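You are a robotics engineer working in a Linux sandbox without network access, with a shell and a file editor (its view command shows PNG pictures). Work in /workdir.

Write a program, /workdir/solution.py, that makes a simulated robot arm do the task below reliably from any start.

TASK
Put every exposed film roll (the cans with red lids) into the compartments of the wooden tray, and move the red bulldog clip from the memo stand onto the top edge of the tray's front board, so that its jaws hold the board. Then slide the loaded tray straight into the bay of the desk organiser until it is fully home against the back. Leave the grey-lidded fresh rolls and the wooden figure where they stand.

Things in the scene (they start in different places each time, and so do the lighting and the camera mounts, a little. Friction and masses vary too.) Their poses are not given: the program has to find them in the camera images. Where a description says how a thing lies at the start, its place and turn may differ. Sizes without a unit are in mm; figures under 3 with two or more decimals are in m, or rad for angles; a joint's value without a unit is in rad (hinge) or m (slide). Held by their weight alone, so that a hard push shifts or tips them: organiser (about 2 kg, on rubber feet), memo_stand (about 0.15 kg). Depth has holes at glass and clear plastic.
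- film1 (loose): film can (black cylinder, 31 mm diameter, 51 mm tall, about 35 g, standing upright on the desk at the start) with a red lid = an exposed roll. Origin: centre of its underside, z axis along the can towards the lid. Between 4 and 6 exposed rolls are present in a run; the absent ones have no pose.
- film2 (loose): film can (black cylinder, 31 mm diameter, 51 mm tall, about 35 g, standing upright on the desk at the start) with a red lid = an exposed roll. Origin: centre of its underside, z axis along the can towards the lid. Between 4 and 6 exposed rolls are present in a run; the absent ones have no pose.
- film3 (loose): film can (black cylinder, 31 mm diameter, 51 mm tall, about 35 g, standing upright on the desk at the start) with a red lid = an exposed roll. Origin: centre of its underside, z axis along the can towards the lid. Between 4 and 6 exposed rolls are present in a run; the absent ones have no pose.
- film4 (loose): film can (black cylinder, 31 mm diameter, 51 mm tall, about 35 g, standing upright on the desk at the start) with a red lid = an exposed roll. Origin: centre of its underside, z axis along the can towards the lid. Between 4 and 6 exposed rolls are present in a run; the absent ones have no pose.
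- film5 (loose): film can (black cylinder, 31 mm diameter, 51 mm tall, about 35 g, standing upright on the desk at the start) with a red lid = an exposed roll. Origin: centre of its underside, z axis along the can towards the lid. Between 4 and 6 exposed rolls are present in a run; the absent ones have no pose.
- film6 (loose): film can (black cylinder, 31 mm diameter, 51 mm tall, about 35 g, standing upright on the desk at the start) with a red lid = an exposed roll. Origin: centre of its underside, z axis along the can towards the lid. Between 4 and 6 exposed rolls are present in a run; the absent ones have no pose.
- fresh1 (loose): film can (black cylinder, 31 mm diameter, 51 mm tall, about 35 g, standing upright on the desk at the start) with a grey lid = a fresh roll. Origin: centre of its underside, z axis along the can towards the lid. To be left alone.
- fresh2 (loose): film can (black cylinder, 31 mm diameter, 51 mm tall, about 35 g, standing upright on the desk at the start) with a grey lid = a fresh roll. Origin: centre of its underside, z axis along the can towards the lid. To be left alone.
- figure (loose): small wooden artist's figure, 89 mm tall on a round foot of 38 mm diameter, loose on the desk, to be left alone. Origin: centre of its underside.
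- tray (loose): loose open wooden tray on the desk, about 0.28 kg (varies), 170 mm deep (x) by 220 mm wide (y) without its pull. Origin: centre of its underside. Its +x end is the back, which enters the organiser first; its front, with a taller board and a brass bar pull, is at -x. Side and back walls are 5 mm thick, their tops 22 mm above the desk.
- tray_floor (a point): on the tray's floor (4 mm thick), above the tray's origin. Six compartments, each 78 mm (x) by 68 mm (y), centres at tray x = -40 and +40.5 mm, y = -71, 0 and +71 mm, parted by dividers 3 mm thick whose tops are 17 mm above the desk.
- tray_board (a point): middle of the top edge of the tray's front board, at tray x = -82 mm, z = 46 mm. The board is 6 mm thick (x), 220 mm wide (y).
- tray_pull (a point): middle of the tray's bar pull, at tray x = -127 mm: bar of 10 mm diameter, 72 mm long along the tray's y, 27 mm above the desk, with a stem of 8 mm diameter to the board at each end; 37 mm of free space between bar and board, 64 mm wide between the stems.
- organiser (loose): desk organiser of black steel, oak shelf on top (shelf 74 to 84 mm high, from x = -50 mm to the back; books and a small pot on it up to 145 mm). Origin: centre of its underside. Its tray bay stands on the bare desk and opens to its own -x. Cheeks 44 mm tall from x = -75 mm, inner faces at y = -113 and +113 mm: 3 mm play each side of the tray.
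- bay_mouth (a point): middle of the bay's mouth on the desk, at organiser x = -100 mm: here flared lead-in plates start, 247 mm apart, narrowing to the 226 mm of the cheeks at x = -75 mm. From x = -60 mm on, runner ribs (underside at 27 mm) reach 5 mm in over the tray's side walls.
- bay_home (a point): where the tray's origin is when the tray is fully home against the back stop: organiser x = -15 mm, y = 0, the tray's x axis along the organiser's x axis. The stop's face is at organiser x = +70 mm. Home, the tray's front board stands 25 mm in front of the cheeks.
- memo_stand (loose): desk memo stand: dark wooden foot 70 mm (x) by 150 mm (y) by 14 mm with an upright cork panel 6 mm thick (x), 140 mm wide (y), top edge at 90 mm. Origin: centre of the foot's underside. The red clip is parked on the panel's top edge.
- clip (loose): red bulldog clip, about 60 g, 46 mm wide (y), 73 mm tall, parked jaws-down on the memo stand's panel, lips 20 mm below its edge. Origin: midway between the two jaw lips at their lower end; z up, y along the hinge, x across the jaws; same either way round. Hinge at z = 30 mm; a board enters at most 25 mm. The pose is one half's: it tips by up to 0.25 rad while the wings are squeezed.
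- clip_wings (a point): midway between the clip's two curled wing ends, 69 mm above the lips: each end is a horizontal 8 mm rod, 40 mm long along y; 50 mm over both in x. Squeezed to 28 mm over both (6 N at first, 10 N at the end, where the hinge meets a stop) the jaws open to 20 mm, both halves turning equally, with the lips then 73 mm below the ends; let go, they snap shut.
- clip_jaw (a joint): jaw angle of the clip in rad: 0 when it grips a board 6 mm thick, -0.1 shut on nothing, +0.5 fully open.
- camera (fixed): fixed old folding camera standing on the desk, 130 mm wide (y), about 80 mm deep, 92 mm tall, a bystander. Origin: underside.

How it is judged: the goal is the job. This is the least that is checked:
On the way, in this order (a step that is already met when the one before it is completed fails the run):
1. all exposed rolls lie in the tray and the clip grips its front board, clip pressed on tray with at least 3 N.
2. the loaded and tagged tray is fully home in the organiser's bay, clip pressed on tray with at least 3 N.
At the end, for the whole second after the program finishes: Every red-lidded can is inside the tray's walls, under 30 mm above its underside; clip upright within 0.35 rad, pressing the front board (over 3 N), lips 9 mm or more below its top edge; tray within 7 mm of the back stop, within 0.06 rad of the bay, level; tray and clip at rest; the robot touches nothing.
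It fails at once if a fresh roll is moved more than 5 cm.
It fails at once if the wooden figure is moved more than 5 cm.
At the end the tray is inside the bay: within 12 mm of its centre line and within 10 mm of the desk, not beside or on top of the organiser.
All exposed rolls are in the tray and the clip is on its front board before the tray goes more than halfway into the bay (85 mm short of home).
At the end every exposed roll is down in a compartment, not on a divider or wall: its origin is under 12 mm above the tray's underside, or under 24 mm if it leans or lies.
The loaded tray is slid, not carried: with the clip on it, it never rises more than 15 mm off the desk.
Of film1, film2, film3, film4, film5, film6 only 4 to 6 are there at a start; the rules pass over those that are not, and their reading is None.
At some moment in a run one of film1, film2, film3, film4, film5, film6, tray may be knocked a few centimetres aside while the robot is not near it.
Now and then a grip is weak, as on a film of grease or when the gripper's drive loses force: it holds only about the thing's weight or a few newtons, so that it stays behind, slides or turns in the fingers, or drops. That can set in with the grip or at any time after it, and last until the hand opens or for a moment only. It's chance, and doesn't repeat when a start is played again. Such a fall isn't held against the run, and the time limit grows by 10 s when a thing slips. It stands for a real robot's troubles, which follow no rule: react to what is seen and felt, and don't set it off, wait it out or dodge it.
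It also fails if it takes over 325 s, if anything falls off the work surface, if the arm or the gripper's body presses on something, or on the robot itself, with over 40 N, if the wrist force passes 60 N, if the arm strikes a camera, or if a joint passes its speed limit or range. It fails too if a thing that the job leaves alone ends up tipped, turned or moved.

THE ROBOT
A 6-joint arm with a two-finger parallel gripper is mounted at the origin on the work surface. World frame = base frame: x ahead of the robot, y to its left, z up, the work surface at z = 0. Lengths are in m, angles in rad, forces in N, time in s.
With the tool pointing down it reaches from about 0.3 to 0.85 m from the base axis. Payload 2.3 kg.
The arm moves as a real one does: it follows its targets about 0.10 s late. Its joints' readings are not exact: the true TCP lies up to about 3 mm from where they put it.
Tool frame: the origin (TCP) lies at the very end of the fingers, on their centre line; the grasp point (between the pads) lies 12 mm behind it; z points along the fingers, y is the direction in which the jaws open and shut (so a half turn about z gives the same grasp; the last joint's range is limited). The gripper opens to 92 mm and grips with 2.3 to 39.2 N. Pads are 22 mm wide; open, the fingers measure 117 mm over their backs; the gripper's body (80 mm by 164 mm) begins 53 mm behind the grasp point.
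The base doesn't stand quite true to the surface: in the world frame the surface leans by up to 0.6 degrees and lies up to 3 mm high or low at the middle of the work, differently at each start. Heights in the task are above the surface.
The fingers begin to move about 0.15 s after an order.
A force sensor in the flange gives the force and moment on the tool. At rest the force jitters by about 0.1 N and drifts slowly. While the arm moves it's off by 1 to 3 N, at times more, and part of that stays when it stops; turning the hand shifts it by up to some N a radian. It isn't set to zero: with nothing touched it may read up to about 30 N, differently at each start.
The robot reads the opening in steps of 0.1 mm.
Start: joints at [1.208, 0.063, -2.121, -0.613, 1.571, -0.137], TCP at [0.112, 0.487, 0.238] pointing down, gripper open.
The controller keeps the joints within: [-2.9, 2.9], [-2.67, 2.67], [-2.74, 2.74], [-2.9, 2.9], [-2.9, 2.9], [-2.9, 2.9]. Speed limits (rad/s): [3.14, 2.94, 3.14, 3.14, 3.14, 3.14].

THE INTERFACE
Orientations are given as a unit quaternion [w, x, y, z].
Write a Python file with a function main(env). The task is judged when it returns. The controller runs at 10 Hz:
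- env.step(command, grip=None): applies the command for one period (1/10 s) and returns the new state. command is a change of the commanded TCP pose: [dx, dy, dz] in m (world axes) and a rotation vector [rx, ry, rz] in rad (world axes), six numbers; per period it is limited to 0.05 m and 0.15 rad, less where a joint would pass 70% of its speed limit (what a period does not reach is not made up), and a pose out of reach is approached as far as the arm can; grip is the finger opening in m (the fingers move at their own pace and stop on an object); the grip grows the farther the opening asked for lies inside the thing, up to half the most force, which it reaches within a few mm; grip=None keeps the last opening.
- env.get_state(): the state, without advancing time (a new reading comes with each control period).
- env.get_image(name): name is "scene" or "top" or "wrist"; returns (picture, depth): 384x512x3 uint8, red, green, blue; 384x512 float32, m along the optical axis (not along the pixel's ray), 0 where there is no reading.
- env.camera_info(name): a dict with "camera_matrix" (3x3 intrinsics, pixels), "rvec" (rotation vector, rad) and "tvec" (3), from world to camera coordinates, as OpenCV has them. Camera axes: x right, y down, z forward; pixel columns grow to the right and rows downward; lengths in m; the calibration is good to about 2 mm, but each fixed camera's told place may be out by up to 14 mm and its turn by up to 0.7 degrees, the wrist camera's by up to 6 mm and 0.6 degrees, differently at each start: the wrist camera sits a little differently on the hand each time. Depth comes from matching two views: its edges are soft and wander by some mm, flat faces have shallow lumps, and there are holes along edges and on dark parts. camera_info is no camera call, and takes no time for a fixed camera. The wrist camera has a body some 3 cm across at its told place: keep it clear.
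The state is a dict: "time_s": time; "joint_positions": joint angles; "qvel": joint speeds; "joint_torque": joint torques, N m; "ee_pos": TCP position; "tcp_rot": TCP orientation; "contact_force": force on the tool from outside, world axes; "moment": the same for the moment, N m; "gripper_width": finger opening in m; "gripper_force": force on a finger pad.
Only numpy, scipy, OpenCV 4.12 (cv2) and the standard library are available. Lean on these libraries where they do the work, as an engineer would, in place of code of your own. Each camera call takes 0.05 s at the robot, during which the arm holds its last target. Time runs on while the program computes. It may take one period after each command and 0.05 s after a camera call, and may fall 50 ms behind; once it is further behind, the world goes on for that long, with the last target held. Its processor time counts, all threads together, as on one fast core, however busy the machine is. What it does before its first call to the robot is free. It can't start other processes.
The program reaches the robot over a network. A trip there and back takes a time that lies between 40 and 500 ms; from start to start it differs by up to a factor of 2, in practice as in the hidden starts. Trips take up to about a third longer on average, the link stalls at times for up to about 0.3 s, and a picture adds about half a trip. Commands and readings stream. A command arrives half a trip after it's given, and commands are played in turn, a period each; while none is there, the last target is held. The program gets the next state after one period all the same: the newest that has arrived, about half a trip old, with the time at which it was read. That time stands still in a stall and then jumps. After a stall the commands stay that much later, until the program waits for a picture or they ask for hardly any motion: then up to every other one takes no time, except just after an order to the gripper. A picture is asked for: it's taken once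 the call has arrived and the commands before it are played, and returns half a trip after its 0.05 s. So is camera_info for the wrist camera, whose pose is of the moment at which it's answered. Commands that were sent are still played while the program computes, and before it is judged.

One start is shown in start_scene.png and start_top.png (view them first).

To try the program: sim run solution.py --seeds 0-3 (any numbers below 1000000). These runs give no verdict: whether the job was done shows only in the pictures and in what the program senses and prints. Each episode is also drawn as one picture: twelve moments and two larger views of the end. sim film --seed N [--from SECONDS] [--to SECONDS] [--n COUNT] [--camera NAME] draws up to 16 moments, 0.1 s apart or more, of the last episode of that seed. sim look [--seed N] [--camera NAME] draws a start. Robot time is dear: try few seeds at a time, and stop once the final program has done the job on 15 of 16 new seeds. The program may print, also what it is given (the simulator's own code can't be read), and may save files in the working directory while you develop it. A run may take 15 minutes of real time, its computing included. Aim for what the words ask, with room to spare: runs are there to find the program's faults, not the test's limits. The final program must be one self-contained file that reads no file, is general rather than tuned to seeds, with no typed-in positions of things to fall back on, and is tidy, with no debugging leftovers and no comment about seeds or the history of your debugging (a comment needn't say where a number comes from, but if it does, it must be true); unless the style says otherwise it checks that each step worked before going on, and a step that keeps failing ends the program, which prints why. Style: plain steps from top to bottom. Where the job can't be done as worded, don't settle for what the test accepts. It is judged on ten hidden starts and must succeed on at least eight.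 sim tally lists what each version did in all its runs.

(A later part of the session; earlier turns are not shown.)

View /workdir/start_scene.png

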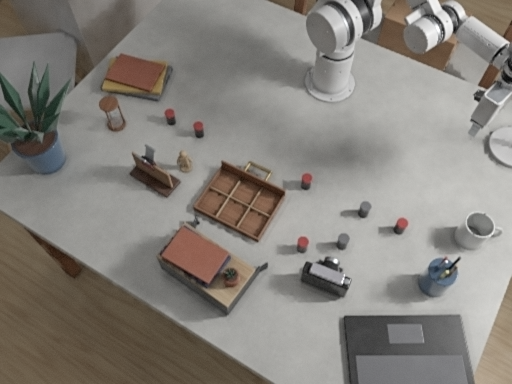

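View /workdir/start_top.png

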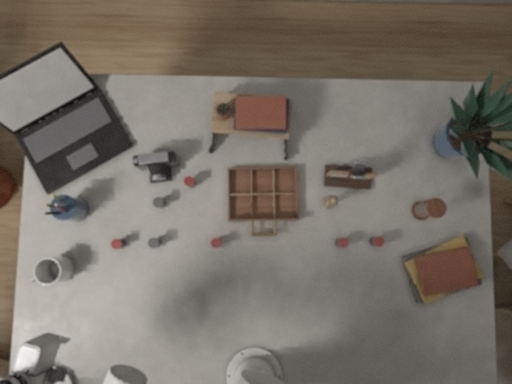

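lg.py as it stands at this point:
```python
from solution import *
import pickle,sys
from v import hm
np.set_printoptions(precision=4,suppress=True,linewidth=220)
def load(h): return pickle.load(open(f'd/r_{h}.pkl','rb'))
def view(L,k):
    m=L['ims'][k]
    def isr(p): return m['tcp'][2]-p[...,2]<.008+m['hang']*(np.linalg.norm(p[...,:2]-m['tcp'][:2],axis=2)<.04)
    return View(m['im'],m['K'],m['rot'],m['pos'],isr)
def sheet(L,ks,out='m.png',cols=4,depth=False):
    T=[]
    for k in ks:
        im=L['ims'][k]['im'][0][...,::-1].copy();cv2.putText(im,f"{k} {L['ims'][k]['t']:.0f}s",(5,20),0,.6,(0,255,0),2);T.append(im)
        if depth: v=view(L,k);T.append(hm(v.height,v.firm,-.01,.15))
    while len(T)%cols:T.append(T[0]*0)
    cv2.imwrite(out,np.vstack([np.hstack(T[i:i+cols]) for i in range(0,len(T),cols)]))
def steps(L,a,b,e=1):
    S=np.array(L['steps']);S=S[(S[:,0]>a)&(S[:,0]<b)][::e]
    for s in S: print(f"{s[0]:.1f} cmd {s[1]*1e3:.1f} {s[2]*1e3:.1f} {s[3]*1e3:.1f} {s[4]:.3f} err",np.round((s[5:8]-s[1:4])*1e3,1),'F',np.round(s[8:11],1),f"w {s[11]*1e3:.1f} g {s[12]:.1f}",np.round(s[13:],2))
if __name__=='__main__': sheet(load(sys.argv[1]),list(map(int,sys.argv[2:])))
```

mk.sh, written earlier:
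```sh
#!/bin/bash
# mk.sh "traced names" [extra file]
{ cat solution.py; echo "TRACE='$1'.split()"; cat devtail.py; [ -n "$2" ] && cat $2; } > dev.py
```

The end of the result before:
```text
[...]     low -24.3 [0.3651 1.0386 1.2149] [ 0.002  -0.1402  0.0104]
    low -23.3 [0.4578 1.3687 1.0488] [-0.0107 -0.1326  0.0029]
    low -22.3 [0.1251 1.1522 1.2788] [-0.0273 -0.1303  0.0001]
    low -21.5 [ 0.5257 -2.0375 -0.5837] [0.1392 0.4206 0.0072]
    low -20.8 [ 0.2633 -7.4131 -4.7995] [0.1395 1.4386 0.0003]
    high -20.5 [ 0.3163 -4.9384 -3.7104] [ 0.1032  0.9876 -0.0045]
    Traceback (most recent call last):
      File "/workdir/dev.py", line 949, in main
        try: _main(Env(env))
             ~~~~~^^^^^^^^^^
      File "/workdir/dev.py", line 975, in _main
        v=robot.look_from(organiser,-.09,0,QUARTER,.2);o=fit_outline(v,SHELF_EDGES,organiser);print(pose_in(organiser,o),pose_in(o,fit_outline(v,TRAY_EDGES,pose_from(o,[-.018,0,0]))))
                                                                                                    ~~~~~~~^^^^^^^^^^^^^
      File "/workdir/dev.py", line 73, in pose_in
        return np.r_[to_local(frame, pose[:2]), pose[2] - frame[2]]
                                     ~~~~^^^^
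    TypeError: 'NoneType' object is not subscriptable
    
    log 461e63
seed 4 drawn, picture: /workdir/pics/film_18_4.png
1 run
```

```bash
cd /workdir; cat > t8.py <<'E'
from lg import *
L=load('461e63');S=np.array(L['steps']);i=np.argmin(S[:,3]);print(S[i,0]);steps(L,S[i,0]-.3,S[i,0]+.7)
O=np.array([.75,-.035,-.08])
for k in (6,7,8,9,12):
    v=view(L,k);r=rough_organiser(v,O,.06,.2);print(k,r,fit_outline(v,SHELF_EDGES,r),fit_outline(v,SHELF_EDGES,O),[len(trace_edge(v,O,e,.006)) for e in SHELF_EDGES])
sheet(L,[6,7,8,12],depth=True)
E
python3 t8.py
```

View /workdir/m.png

```text
33.8417
33.5 cmd 389.2 13.1 5.9 1.244 err [-0.5  0.2 -0.1] F [ -3.9 -11.7   3.9] w 0.5 g 0.0 [ 0.03  0.39 -0.14]
33.6 cmd 389.2 13.1 5.9 1.244 err [-0.3  0.2 -0. ] F [ -4.4 -11.2   3.9] w 0.5 g 0.0 [ 0.04  0.39 -0.13]
33.8 cmd 389.2 13.1 5.9 1.244 err [-0.3  0.2 -0.5] F [ -4.5 -11.5   3.9] w 0.5 g 0.0 [ 0.02  0.39 -0.13]
33.8 cmd 389.2 13.1 5.9 1.244 err [-0.4  0.2 -0.8] F [ -4.2 -11.2   3.7] w 0.5 g 0.0 [ 0.01  0.38 -0.13]
33.8 cmd 389.2 13.1 5.9 1.244 err [-0.4  0.2 -0.8] F [ -4.2 -11.2   3.7] w 0.5 g 0.0 [ 0.01  0.38 -0.13]
33.8 cmd 389.2 13.1 5.2 1.244 err [-0.4  0.2 -0.1] F [ -4.2 -11.2   3.7] w 0.5 g 0.0 [ 0.01  0.38 -0.13]
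34.1 cmd 389.2 13.1 5.2 1.244 err [-0.4  0.2 -0. ] F [ -4.6 -11.1   3.4] w 0.5 g 0.0 [ 0.02  0.38 -0.13]
34.2 cmd 389.2 13.1 5.2 1.244 err [-0.2  0.2 -0. ] F [ -4.4 -11.8   3.3] w 0.5 g 0.0 [ 0.01  0.38 -0.13]
34.4 cmd 389.2 13.1 5.2 1.244 err [-0.3  0.2 -0.5] F [ -5.  -15.2  -3.3] w 0.5 g 3.5 [ 0.1   1.15 -0.14]
34.5 cmd 389.2 13.1 5.2 1.244 err [-0.3  0.2 -0.5] F [ -5.7 -16.2  -4. ] w 0.5 g 3.9 [ 0.11  1.38 -0.15]
6 [ 0.7495 -0.0466 -0.03  ] None [ 0.7503 -0.0359 -0.0788] [39, 0, 74]
7 [ 0.7495 -0.022  -0.08  ] None [ 0.7498 -0.0339 -0.081 ] [0, 39, 75]
8 [ 0.7495 -0.046  -0.08  ] None [ 0.7502 -0.0359 -0.079 ] [39, 0, 77]
9 [ 0.7495 -0.026  -0.08  ] None [ 0.7498 -0.034  -0.0808] [0, 39, 76]
12 [ 0.7535 -0.022  -0.08  ] None None [0, 39, 4]
```

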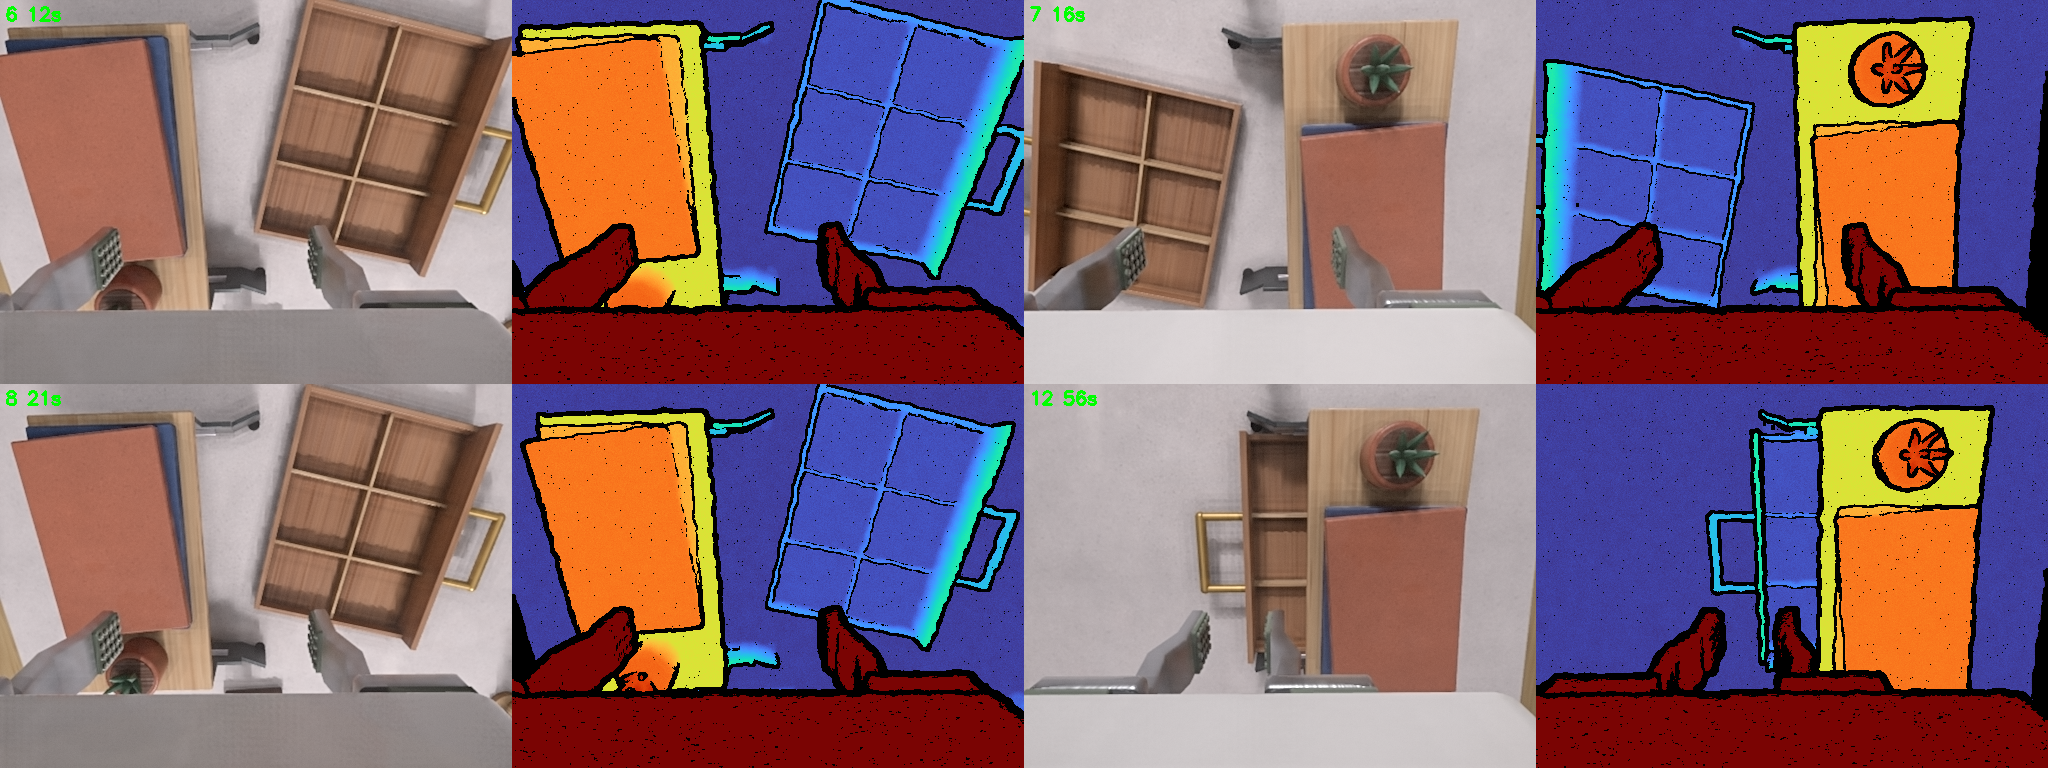

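```bash
cd /workdir; cat > x2.py <<'E'
def _main(env):
    robot=Robot(env)
    first, rough, organiser, stand = find_layout(robot)
    tray = calibrate(robot, rough); organiser = see_organiser(robot, organiser);LOG['org']=organiser
    robot.grip(0.0)
    robot.look_from(organiser,-.15,-.05,QUARTER,.2)
    ax=np.r_[rot2(organiser[2])[:,1],0]
    for k in range(28): env.step(np.r_[0,0,0,-ax*.04])
    R=Rotation.from_rotvec(-ax*1.12).as_matrix()@robot.rot
    def shot():
        for k in range(10): s=env.step(np.zeros(6))
        im=env.get_image('wrist');s=env.get_state();R=Rotation.from_quat(s['tcp_rot'],scalar_first=True).as_matrix()
        LOG['ims'][-1].update(rot=R@robot.eye_rot,pos=s['ee_pos']+R@robot.eye_pos,K=robot.matrix);print(len(LOG['ims'])-1,s['ee_pos'],s['joint_positions'])
    for k in range(20): env.step(np.r_[0,0,-.1/20,0,0,0])
    shot()
    for k in range(20): env.step(np.r_[-ax*.08/20,0,0,0])
    shot()
E
./mk.sh "see_organiser" x2.py; sim run dev.py --seeds 9; python3 -c "
from lg import *
L=load('ec054d');T=[]
for m in L['ims'][-2:]:
    P=back_project(m['im'][1],m['K'],m['rot'],m['pos']);l=to_local(L['org'],P[...,:2]);g=(255*(m['im'][0]/255)**.55).astype(np.uint8)
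    T.append(cv2.resize(np.hstack([g[...,::-1],hm(l[...,0],m['im'][1]>0,.04,.08)]),None,fx=2,fy=2))
cv2.imwrite('m.png',np.vstack(T))"
```

View /workdir/m.png

```text
seed 9: stopped at 23.87 s: the arm or the gripper's body pressed on something with over 40 N (arm forearm on table_c0) (23.87 s, 0.89 s of it while the program computed)
  peaks (forces smoothed over 0.04 s; joint_speed as a share of its limit): {'wrist_N': 1.45, 'joint_speed': 0.4}
  printed:
          . see_organiser 7 16.7 [ 0.7842 -0.0198  0.0595]
seed 9 drawn, picture: /workdir/pics/film_19_9.png
1 run
Traceback (most recent call last):
  File "<string>", line 3, in <module>
    L=load('ec054d');T=[]
  File "/workdir/lg.py", line 5, in load
    def load(h): return pickle.load(open(f'd/r_{h}.pkl','rb'))
                                    ~~~~^^^^^^^^^^^^^^^^^^^^^
FileNotFoundError: [Errno 2] No such file or directory: 'd/r_ec054d.pkl'
```

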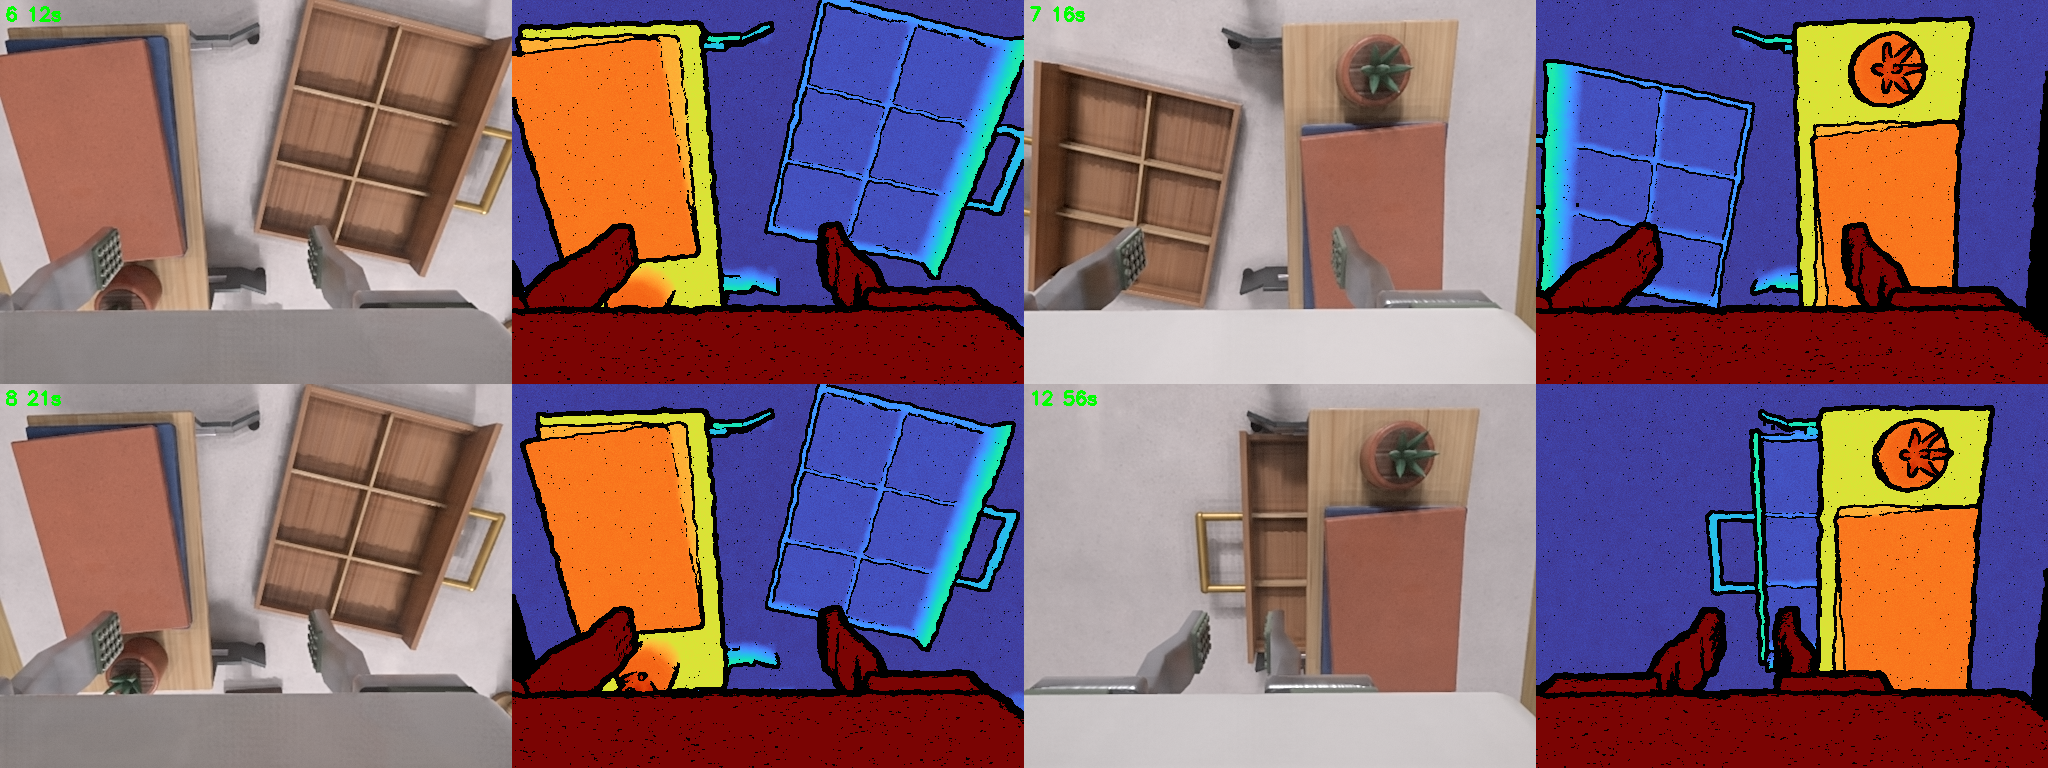

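```bash
cd /workdir; sim film --seed 9 --from 22.6 --to 23.8 --n 2 --camera wrist; sim film --seed 9 --from 18.5 --to 23.8 --n 2 --camera scene; python3 -c "
import cv2,glob,os,numpy as np
f=sorted(glob.glob('pics/*'),key=os.path.getmtime)[-2:];im=[cv2.imread(x) for x in f];im[0]=(255*(im[0]/255)**.55).astype(np.uint8);cv2.imwrite('m.png',cv2.resize(np.vstack(im),None,fx=1.6,fy=1.6))"
```

View /workdir/m.png

```text
picture: /workdir/pics/part_3_9.png
picture: /workdir/pics/part_4_9.png
```

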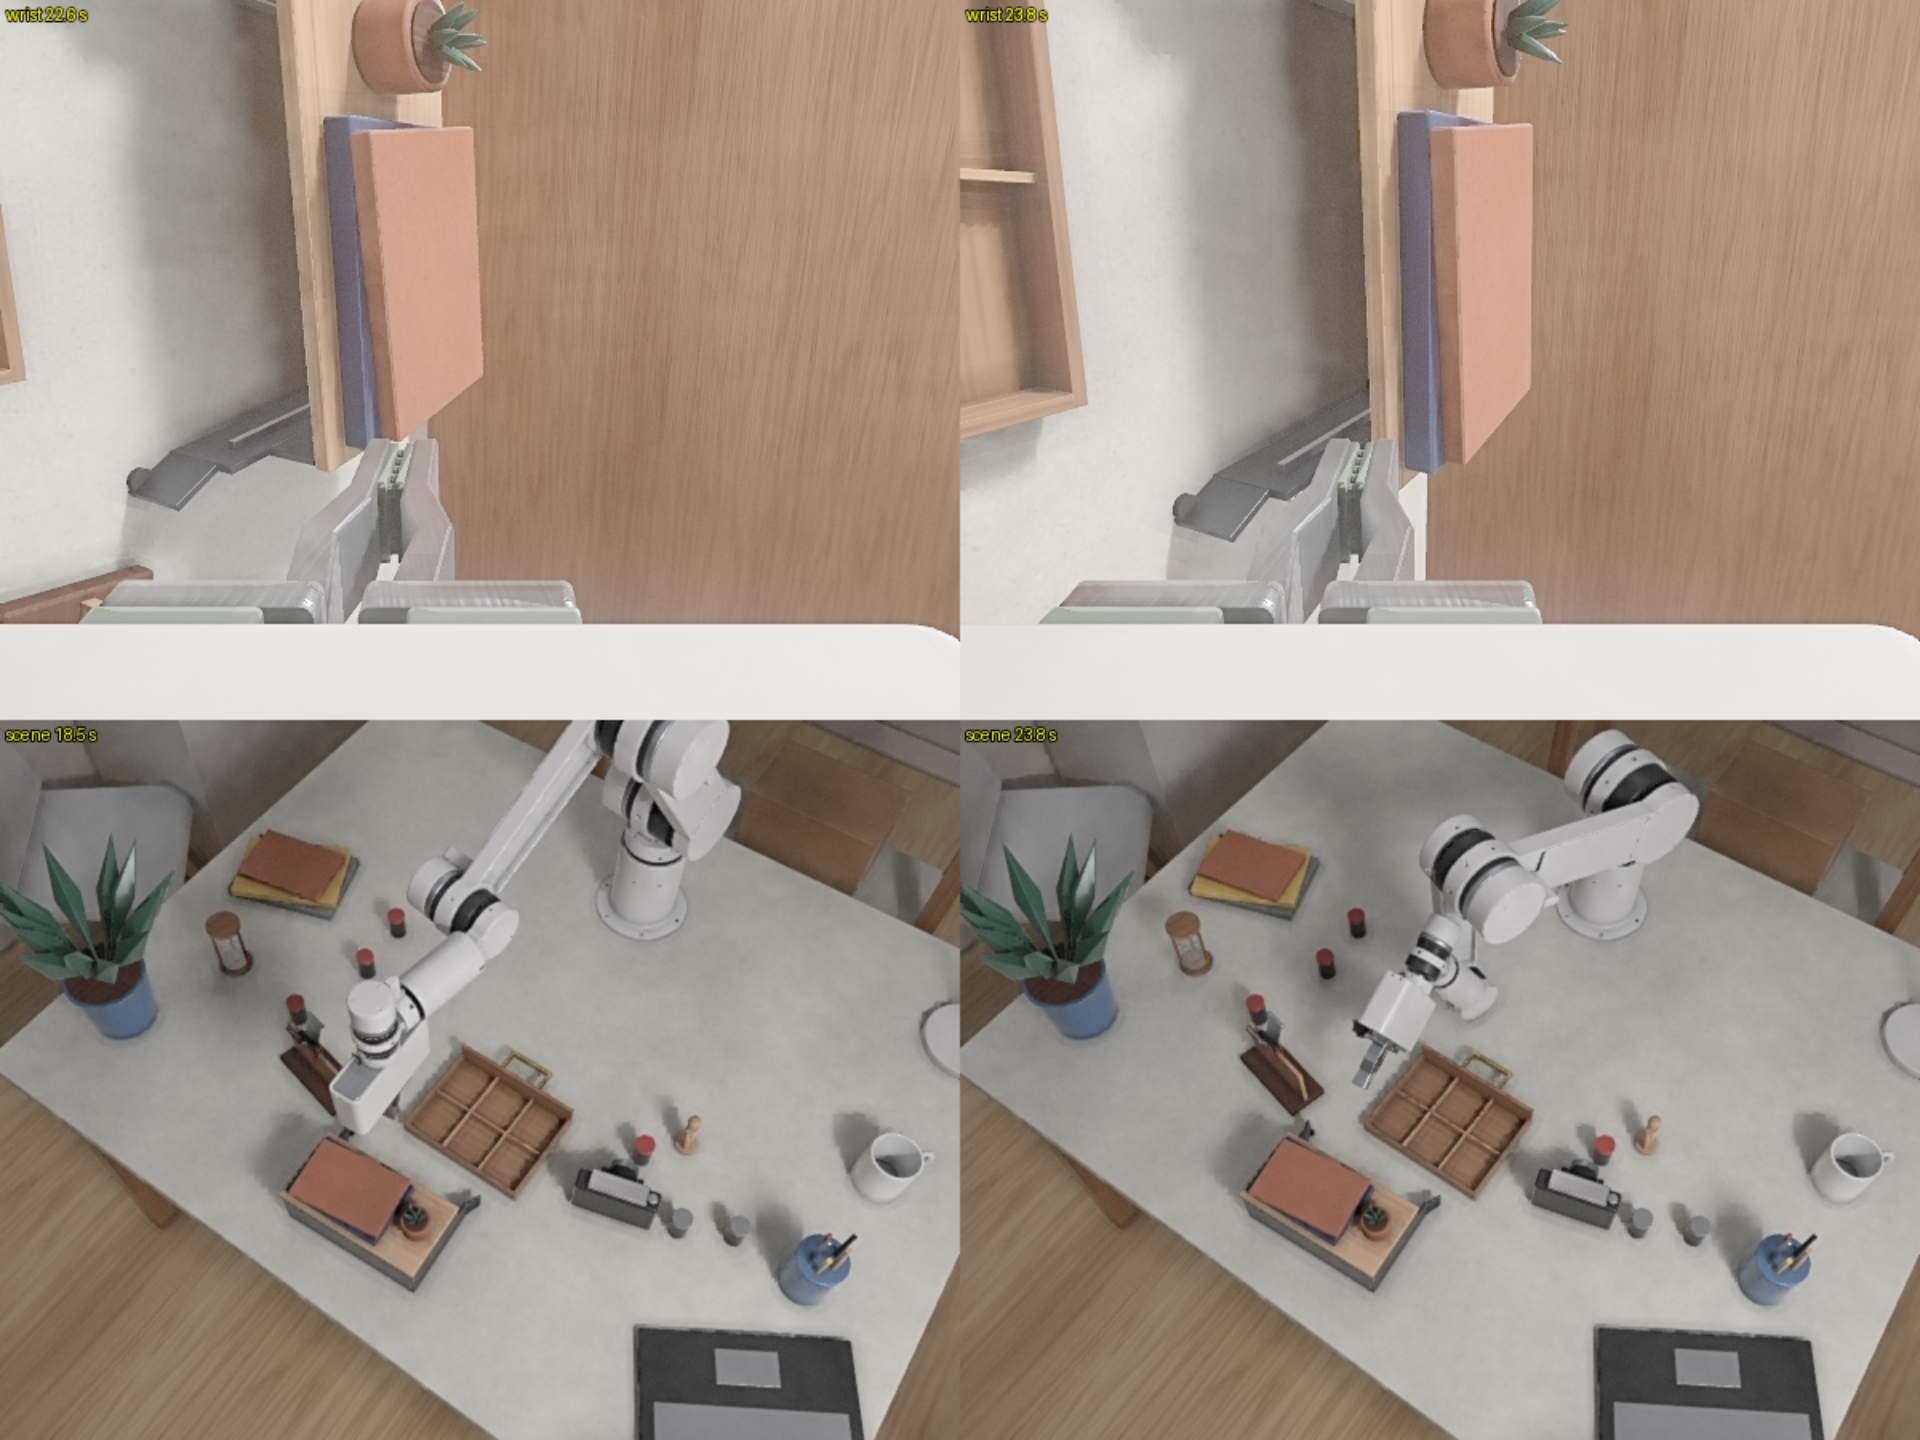

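```bash
cd /workdir; cat > x2.py <<'E'
def _main(env):
    robot=Robot(env)
    first, rough, organiser, stand = find_layout(robot)
    tray = calibrate(robot, rough); organiser = see_organiser(robot, organiser);LOG['org']=organiser
    robot.grip(0.0)
    robot.look_from(organiser,-.185,-.10,QUARTER,.17)
    ax=np.r_[rot2(organiser[2])[:,1],0]
    for k in range(20): env.step(np.r_[0,0,0,-ax*.039])
    def shot():
        for k in range(8): s=env.step(np.zeros(6))
        im=env.get_image('wrist');s=env.get_state();R=Rotation.from_quat(s['tcp_rot'],scalar_first=True).as_matrix()
        LOG['ims'][-1].update(rot=R@robot.eye_rot,pos=s['ee_pos']+R@robot.eye_pos,K=robot.matrix);print(len(LOG['ims'])-1,s['ee_pos'],s['joint_positions'])
        pickle.dump(LOG,open('/workdir/d/r_ec054d.pkl','wb'))
    for k in range(20): env.step(np.r_[0,0,-.098/20,0,0,0])
    shot()
    for k in range(20): env.step(np.r_[ax*.09/20,0,0,0])
    shot()
E
./mk.sh "see_organiser" x2.py; sim run dev.py --seeds 9; python3 -c "
from lg import *
L=load('ec054d');T=[]
for m in L['ims'][-2:]:
    P=back_project(m['im'][1],m['K'],m['rot'],m['pos']);l=to_local(L['org'],P[...,:2]);g=(255*(m['im'][0]/255)**.5).astype(np.uint8)
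    T.append(cv2.resize(np.hstack([g[:,200:460,::-1],hm(l[...,0],m['im'][1]>0,.04,.08)[:,200:460]]),None,fx=2,fy=2))
cv2.imwrite('m.png',np.hstack(T))"
```

View /workdir/m.png

```text
seed 9: ran (29.03 s, 0.7 s of it while the program computed)
  peaks (forces smoothed over 0.04 s; joint_speed as a share of its limit): {'wrist_N': 0.87, 'joint_speed': 0.4}
  printed:
          . see_organiser 7 16.7 [ 0.7842 -0.0199  0.0589]
    9 [ 0.6056 -0.1308  0.0734] [-0.4463  1.2017 -2.0494 -2.3947  1.9178 -1.9454]
    10 [ 0.6    -0.0405  0.0729] [-0.2642  1.2296 -2.0918 -2.5035  1.7961 -1.8049]
    log ec054d
seed 9 drawn, picture: /workdir/pics/film_20_9.png
1 run
```

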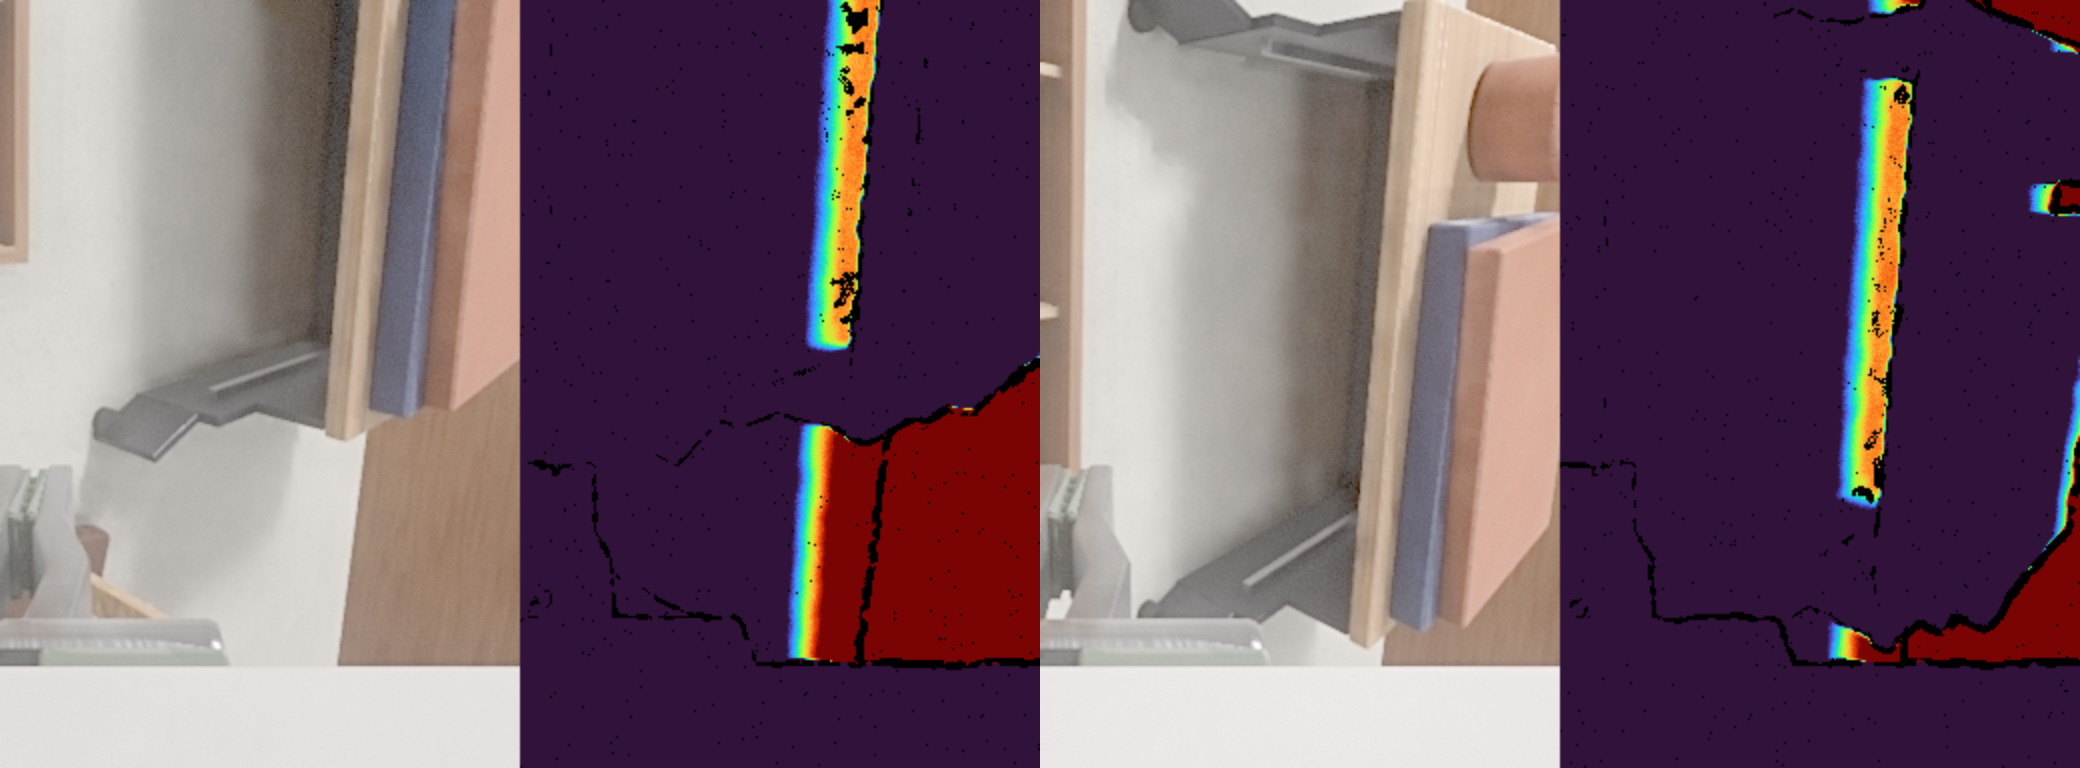

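```bash
cd /workdir; sim film --seed 9 --from 25.6 --to 28.9 --n 2 --camera wrist; python3 -c "
from lg import *
import glob,os
L=load('ec054d');T=[];O=L['org']
for m,y in ((L['ims'][-2],-.113),(L['ims'][-1],-.113),(L['ims'][-1],.113)):
    def pr(p):
        p=np.array(p);w=np.c_[to_world(O,p[:,:2]),p[:,2]+.0015];s=(w-m['pos'])@m['rot']@m['K'].T;return s[:,:2]/s[:,2:]
    c=pr([[.06,y,0]])[0].astype(int);g=cv2.resize(m['im'][0][c[1]-25:c[1]+25,c[0]-25:c[0]+25,::-1],None,fx=12,fy=12,interpolation=cv2.INTER_CUBIC);g=np.clip(g*2.8,0,255).astype(np.uint8)
    for q in pr([[x,y*110/113,0] for x in (.04,.05,.06,.064,.07)]): cv2.circle(g,tuple(((q-c+25.5)*12).astype(int)),2,(0,255,0))
    T.append(g)
f=sorted(glob.glob('pics/*'),key=os.path.getmtime)[-1];im=cv2.imread(f);a=cv2.resize(np.clip(np.hstack([im[150:225,380:455],im[245:320,975:1050],im[15:90,990:1065]])*2.8,0,255).astype(np.uint8),None,fx=8,fy=8,interpolation=cv2.INTER_CUBIC)
cv2.imwrite('m.png',np.vstack([np.hstack(T),a]))"
```

View /workdir/m.png

```text
picture: /workdir/pics/part_5_9.png
```

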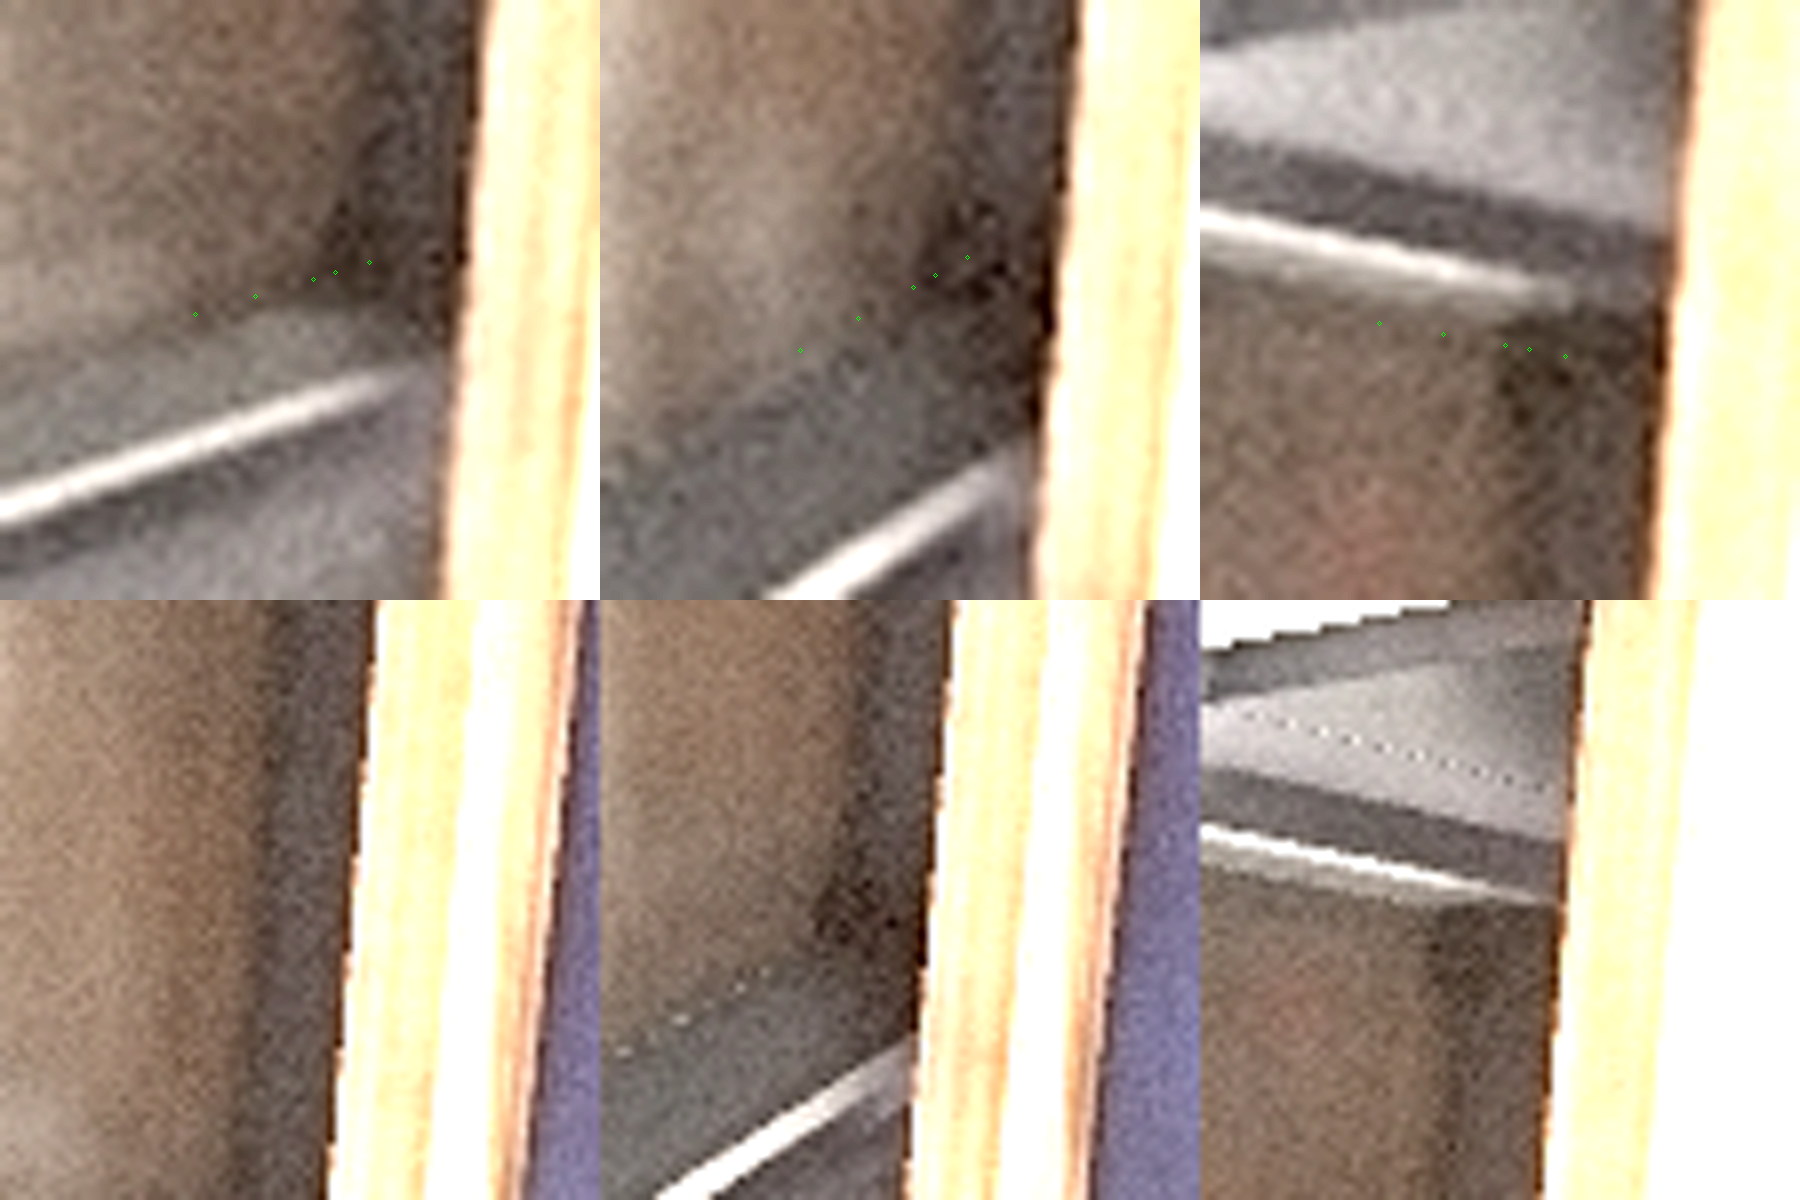

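```bash
cd /workdir; cat > t9.py <<'E'
from lg import *
L=load('ec054d');O=L['org'];T=[]
for m in L['ims'][-2:]:
    P=back_project(m['im'][1],m['K'],m['rot'],m['pos']);l=to_local(O,P[...,:2]);k=(np.abs(l[...,1])<.09)&(np.abs(l[...,0]-.07)<.01)&(P[...,2]>.008)&(P[...,2]<.03);print('wall',np.median(l[k][:,0]),k.sum())
def crop(m,y,z0,n=20):
    def pr(p):
        p=np.array(p);w=np.c_[to_world(O,p[:,:2]),p[:,2]+z0];s=(w-m['pos'])@m['rot']@m['K'].T;return s[:,:2]/s[:,2:]
    c=pr([[-.09,y,0]])[0].astype(int);g=cv2.resize(m['im'][0][c[1]-n:c[1]+n,c[0]-n:c[0]+n,::-1],None,fx=12,fy=12,interpolation=cv2.INTER_CUBIC);g=(255*(g/255)**.5).astype(np.uint8)
    a=np.linspace(0,6.28,30)
    for z,col in ((0,(0,255,0)),(.004,(0,0,255))):
      for q in pr(np.c_[FX+FR*np.cos(a),np.sign(y)*FY+FR*np.sin(a),a*0+z]): cv2.circle(g,tuple(((q-c+n+.5)*12).astype(int)),1,col)
    return g
FX,FY,FR=-.095,.1205,.007
v=view(L,7);z0=v.desk_z(to_world(O,[-.09,0]))
for k,y in ((6,-.12),(6,.12),(7,.12),(7,-.12)):
    v=view(L,k);l=to_local(O,v.xy);mm=(np.hypot(l[...,0]-FX,l[...,1]-np.sign(y)*(FY-.003))<.003)&v.valid&(v.height<.012);print(k,y,np.percentile(v.height[mm],[25,50,75]) if mm.any() else None)
    T.append(crop(L['ims'][k],y,z0))
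T+=[crop(L['ims'][9],-.12,z0),crop(L['ims'][10],.12,z0,20) if 0 else T[0]*0]
cv2.imwrite('m.png',np.vstack([np.hstack(T[:3]),np.hstack(T[3:])]))
E
python3 t9.py
```

View /workdir/m.png

```text
wall 0.0683723104172952 325
wall 0.06800808107177973 323
6 -0.12 [0.0033 0.004  0.0046]
6 0.12 [0.0033 0.0047 0.0072]
7 0.12 [0.0031 0.0036 0.0043]
7 -0.12 [0.0024 0.0034 0.0038]
```

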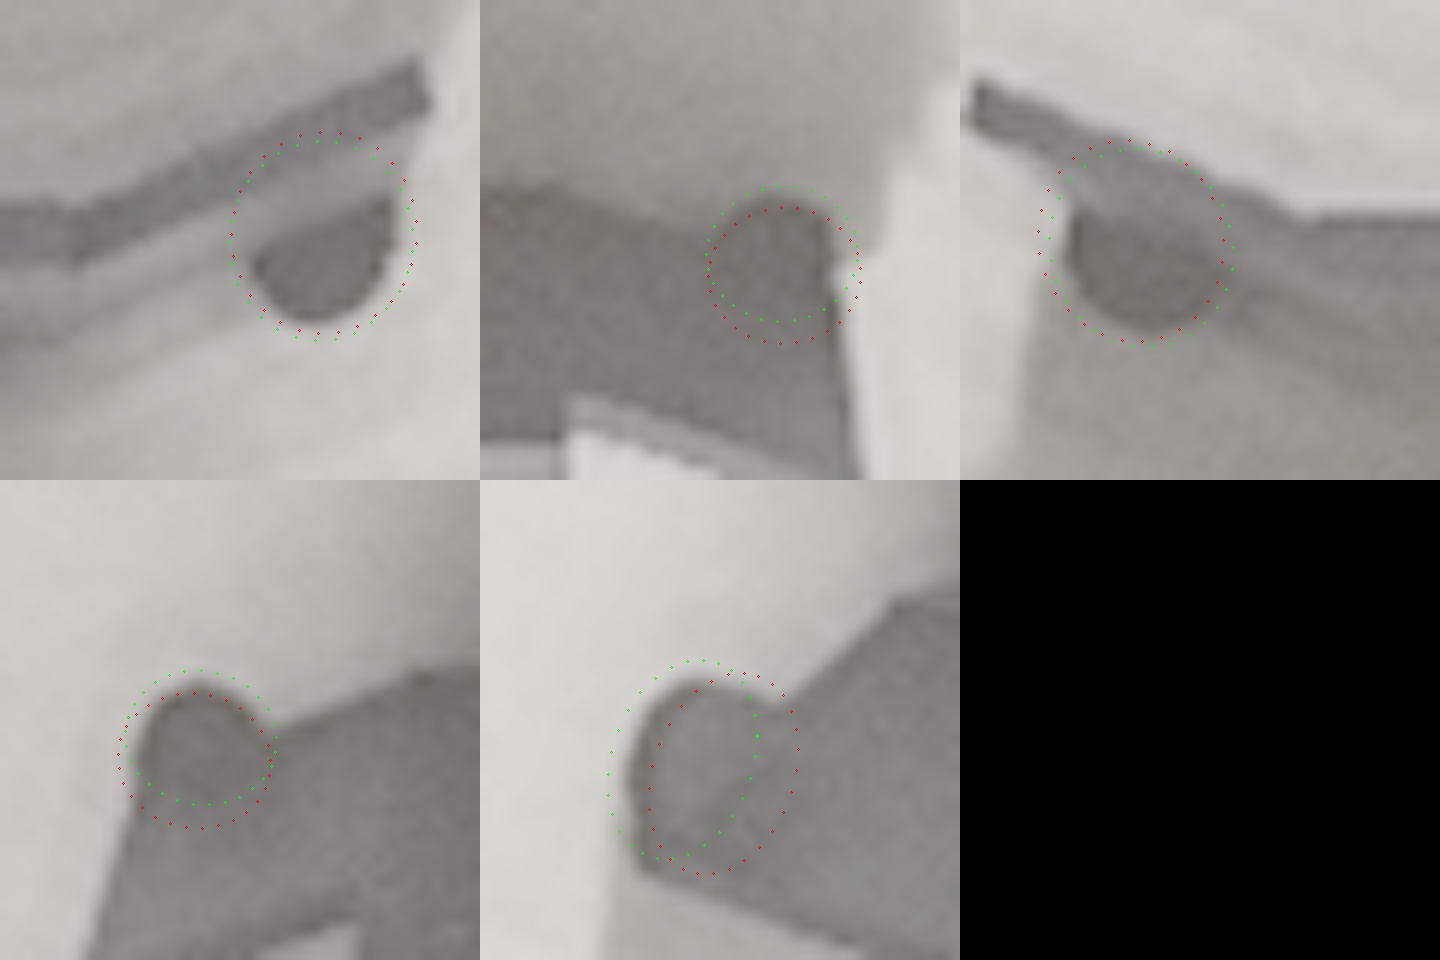

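```bash
cd /workdir; cat > x1.py <<'E'
def _main(env):
    robot=Robot(env)
    first, rough, organiser, stand = find_layout(robot)
    tray = calibrate(robot, rough); organiser = see_organiser(robot, organiser);LOG['org']=organiser
    _,tray=see_tray(robot,tray,-.07,0,QUARTER)
    take_pull(robot,tray);free=robot.mean_force()
    for g in plan_slide(robot,tray,organiser)+[pose_from(organiser,[-.027,0,0])]:
        print(slide(robot,tray,g,.06,free));tray=g
    ah=np.r_[rot2(organiser[2])[:,0],0];robot.settle();z0=robot.pos[2]
    def rep(n):
        robot.hold(3);f=robot.mean_force(1)-free
        im=env.get_image('wrist');s=env.get_state();R=Rotation.from_quat(s['tcp_rot'],scalar_first=True).as_matrix()
        P=back_project(im[1],robot.matrix,R@robot.eye_rot,s['ee_pos']+R@robot.eye_pos);l=to_local(tray,P[...,:2]);h=P[...,2]-P[...,:2]@robot.plane[:2]-robot.plane[2]
        fl=(np.abs(l[...,0]+.035)<.02)&(np.abs(l[...,1]-.07)<.02)&(im[1]>0);de=(np.abs(l[...,0]+.12)<.02)&(np.abs(l[...,1]-.07)<.02)&(im[1]>0)
        print(n,'x',round((to_local(organiser,s['ee_pos'][:2])[0]+.127)*1e3,1),'z',round((robot.pos[2]-z0)*1e3,1),round((s['ee_pos'][2]-z0)*1e3,1),f.round(1),'floor',round((np.median(h[fl])-np.median(h[de]))*1e3,2),robot.state['gripper_force']);return f
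    rep('start')
    for k in range(16):
        robot.step(robot.pos-[0,0,.0004],robot.yaw)
        if rep('down')[2]<-20:break
    for k in range(16):
        robot.step(robot.pos+.001*ah,robot.yaw)
        if rep('push')[1]<-19:break
    leave_pull(robot)
    v=robot.look_from(organiser,-.09,0,QUARTER,.2);print(fit_outline(v,SHELF_EDGES,organiser),pose_in(organiser,fit_outline(v,TRAY_EDGES,pose_from(organiser,[-.018,0,0]))))
E
./mk.sh "see_organiser" x1.py; sim run dev.py --seeds 9
```

```text
seed 9: ran (55.83 s, 0.98 s of it while the program computed)
  peaks (forces smoothed over 0.04 s; joint_speed as a share of its limit): {'wrist_N': 25.7, 'joint_speed': 0.4}
  printed:
          . see_organiser 7 16.6 [ 0.7843 -0.0199  0.0594]
    True
    True
    True
    start x -27.2 z 0.0 0.6 [ 0.5 -0.7  1. ] floor 3.91 19.599968791007996
    down x -27.1 z -0.4 0.3 [ 1.2 -2.  -2.4] floor 3.81 19.599618315696716
    down x -26.9 z -0.8 0.0 [ 0.6 -2.6 -4.8] floor 3.93 19.599547684192657
    down x -27.1 z -1.2 -0.5 [ 0.2 -2.5 -6.2] floor 4.6 19.59948867559433
    down x -27.1 z -1.6 -0.8 [ 0.1 -2.4 -6.9] floor 4.93 19.599624574184418
    down x -27.0 z -2.0 -1.1 [ 0.  -1.9 -7.4] floor 5.26 19.599531590938568
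    down x -26.9 z -2.4 -1.2 [ 0.3 -2.3 -9.8] floor 5.32 19.599671065807343
    down x -26.7 z -2.8 -1.2 [  0.6  -3.3 -11.9] floor 5.33 19.59963709115982
    down x -26.3 z -3.2 -1.3 [  0.5  -4.  -13.4] floor 5.32 19.599722027778625
    down x -26.0 z -3.6 -1.3 [  1.   -4.5 -15. ] floor 5.32 19.599890112876892
    down x -25.8 z -4.0 -1.3 [  0.7  -4.6 -16.8] floor 5.29 19.59979087114334
    down x -25.5 z -4.4 -1.4 [  0.8  -5.2 -17.8] floor 5.29 19.599797129631042
    down x -25.2 z -4.8 -1.4 [  0.6  -5.5 -19.7] floor 5.31 19.600153863430023
    down x -24.9 z -5.2 -1.4 [  0.8  -6.1 -20.9] floor 5.27 19.60030049085617
    push x -23.6 z -5.2 -1.4 [ -0.   -4.2 -18. ] floor 5.27 19.60001438856125
    push x -22.7 z -5.2 -1.4 [  0.5  -5.6 -18. ] floor 5.22 19.59987312555313
    push x -21.7 z -5.2 -1.4 [  0.6  -5.9 -18.5] floor 5.2 19.599446654319763
    push x -20.7 z -5.2 -1.4 [  0.3  -5.5 -17.8] floor 5.13 19.599416255950928
    push x -19.7 z -5.2 -1.4 [  0.4  -5.2 -17.5] floor 5.1 19.59936261177063
    push x -18.7 z -5.2 -1.4 [  0.3  -5.5 -17.3] floor 5.1 19.599309861660004
    push x -17.7 z -5.2 -1.4 [  0.5  -5.6 -18. ] floor 5.08 19.599696099758148
    push x -16.7 z -5.2 -1.4 [  0.3  -5.5 -18.1] floor 4.99 19.599884748458862
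    push x -15.8 z -5.2 -1.4 [  0.4  -8.7 -21.1] floor 4.99 19.60027277469635
    push x -15.2 z -5.2 -1.5 [  0.6 -10.5 -23.4] floor 4.96 19.599783718585968
    push x -14.2 z -5.2 -1.5 [  0.9 -11.  -22.9] floor 4.93 19.60001438856125
    push x -13.2 z -5.2 -1.5 [  0.8 -11.2 -23. ] floor 4.91 19.59985837340355
    push x -12.2 z -5.2 -1.5 [  1.  -11.3 -22.5] floor 4.89 19.599775224924088
    push x -11.2 z -5.2 -1.5 [  0.5 -11.3 -22.7] floor 4.88 19.59964871406555
    push x -10.2 z -5.2 -1.5 [  1.  -11.3 -22.6] floor 4.9 19.5996156334877
    push x -9.2 z -5.2 -1.5 [  0.7 -11.3 -22.1] floor 4.87 19.599762707948685
    Traceback (most recent call last):
      File "/workdir/dev.py", line 949, in main
        try: _main(Env(env))
             ~~~~~^^^^^^^^^^
      File "/workdir/dev.py", line 976, in _main
        v=robot.look_from(organiser,-.09,0,QUARTER,.2);print(fit_outline(v,SHELF_EDGES,organiser),pose_in(organiser,fit_outline(v,TRAY_EDGES,pose_from(organiser,[-.018,0,0]))))
                                                                                                  ~~~~~~~^^^^^^^^^^^^^^^^^^^^^^^^^^^^^^^^^^^^^^^^^^^^^^^^^^^^^^^^^^^^^^^^^^^^^^
      File "/workdir/dev.py", line 73, in pose_in
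        return np.r_[to_local(frame, pose[:2]), pose[2] - frame[2]]
                                     ~~~~^^^^
    TypeError: 'NoneType' object is not subscriptable
    
    log ec054d
seed 9 drawn, picture: /workdir/pics/film_21_9.png
1 run
```

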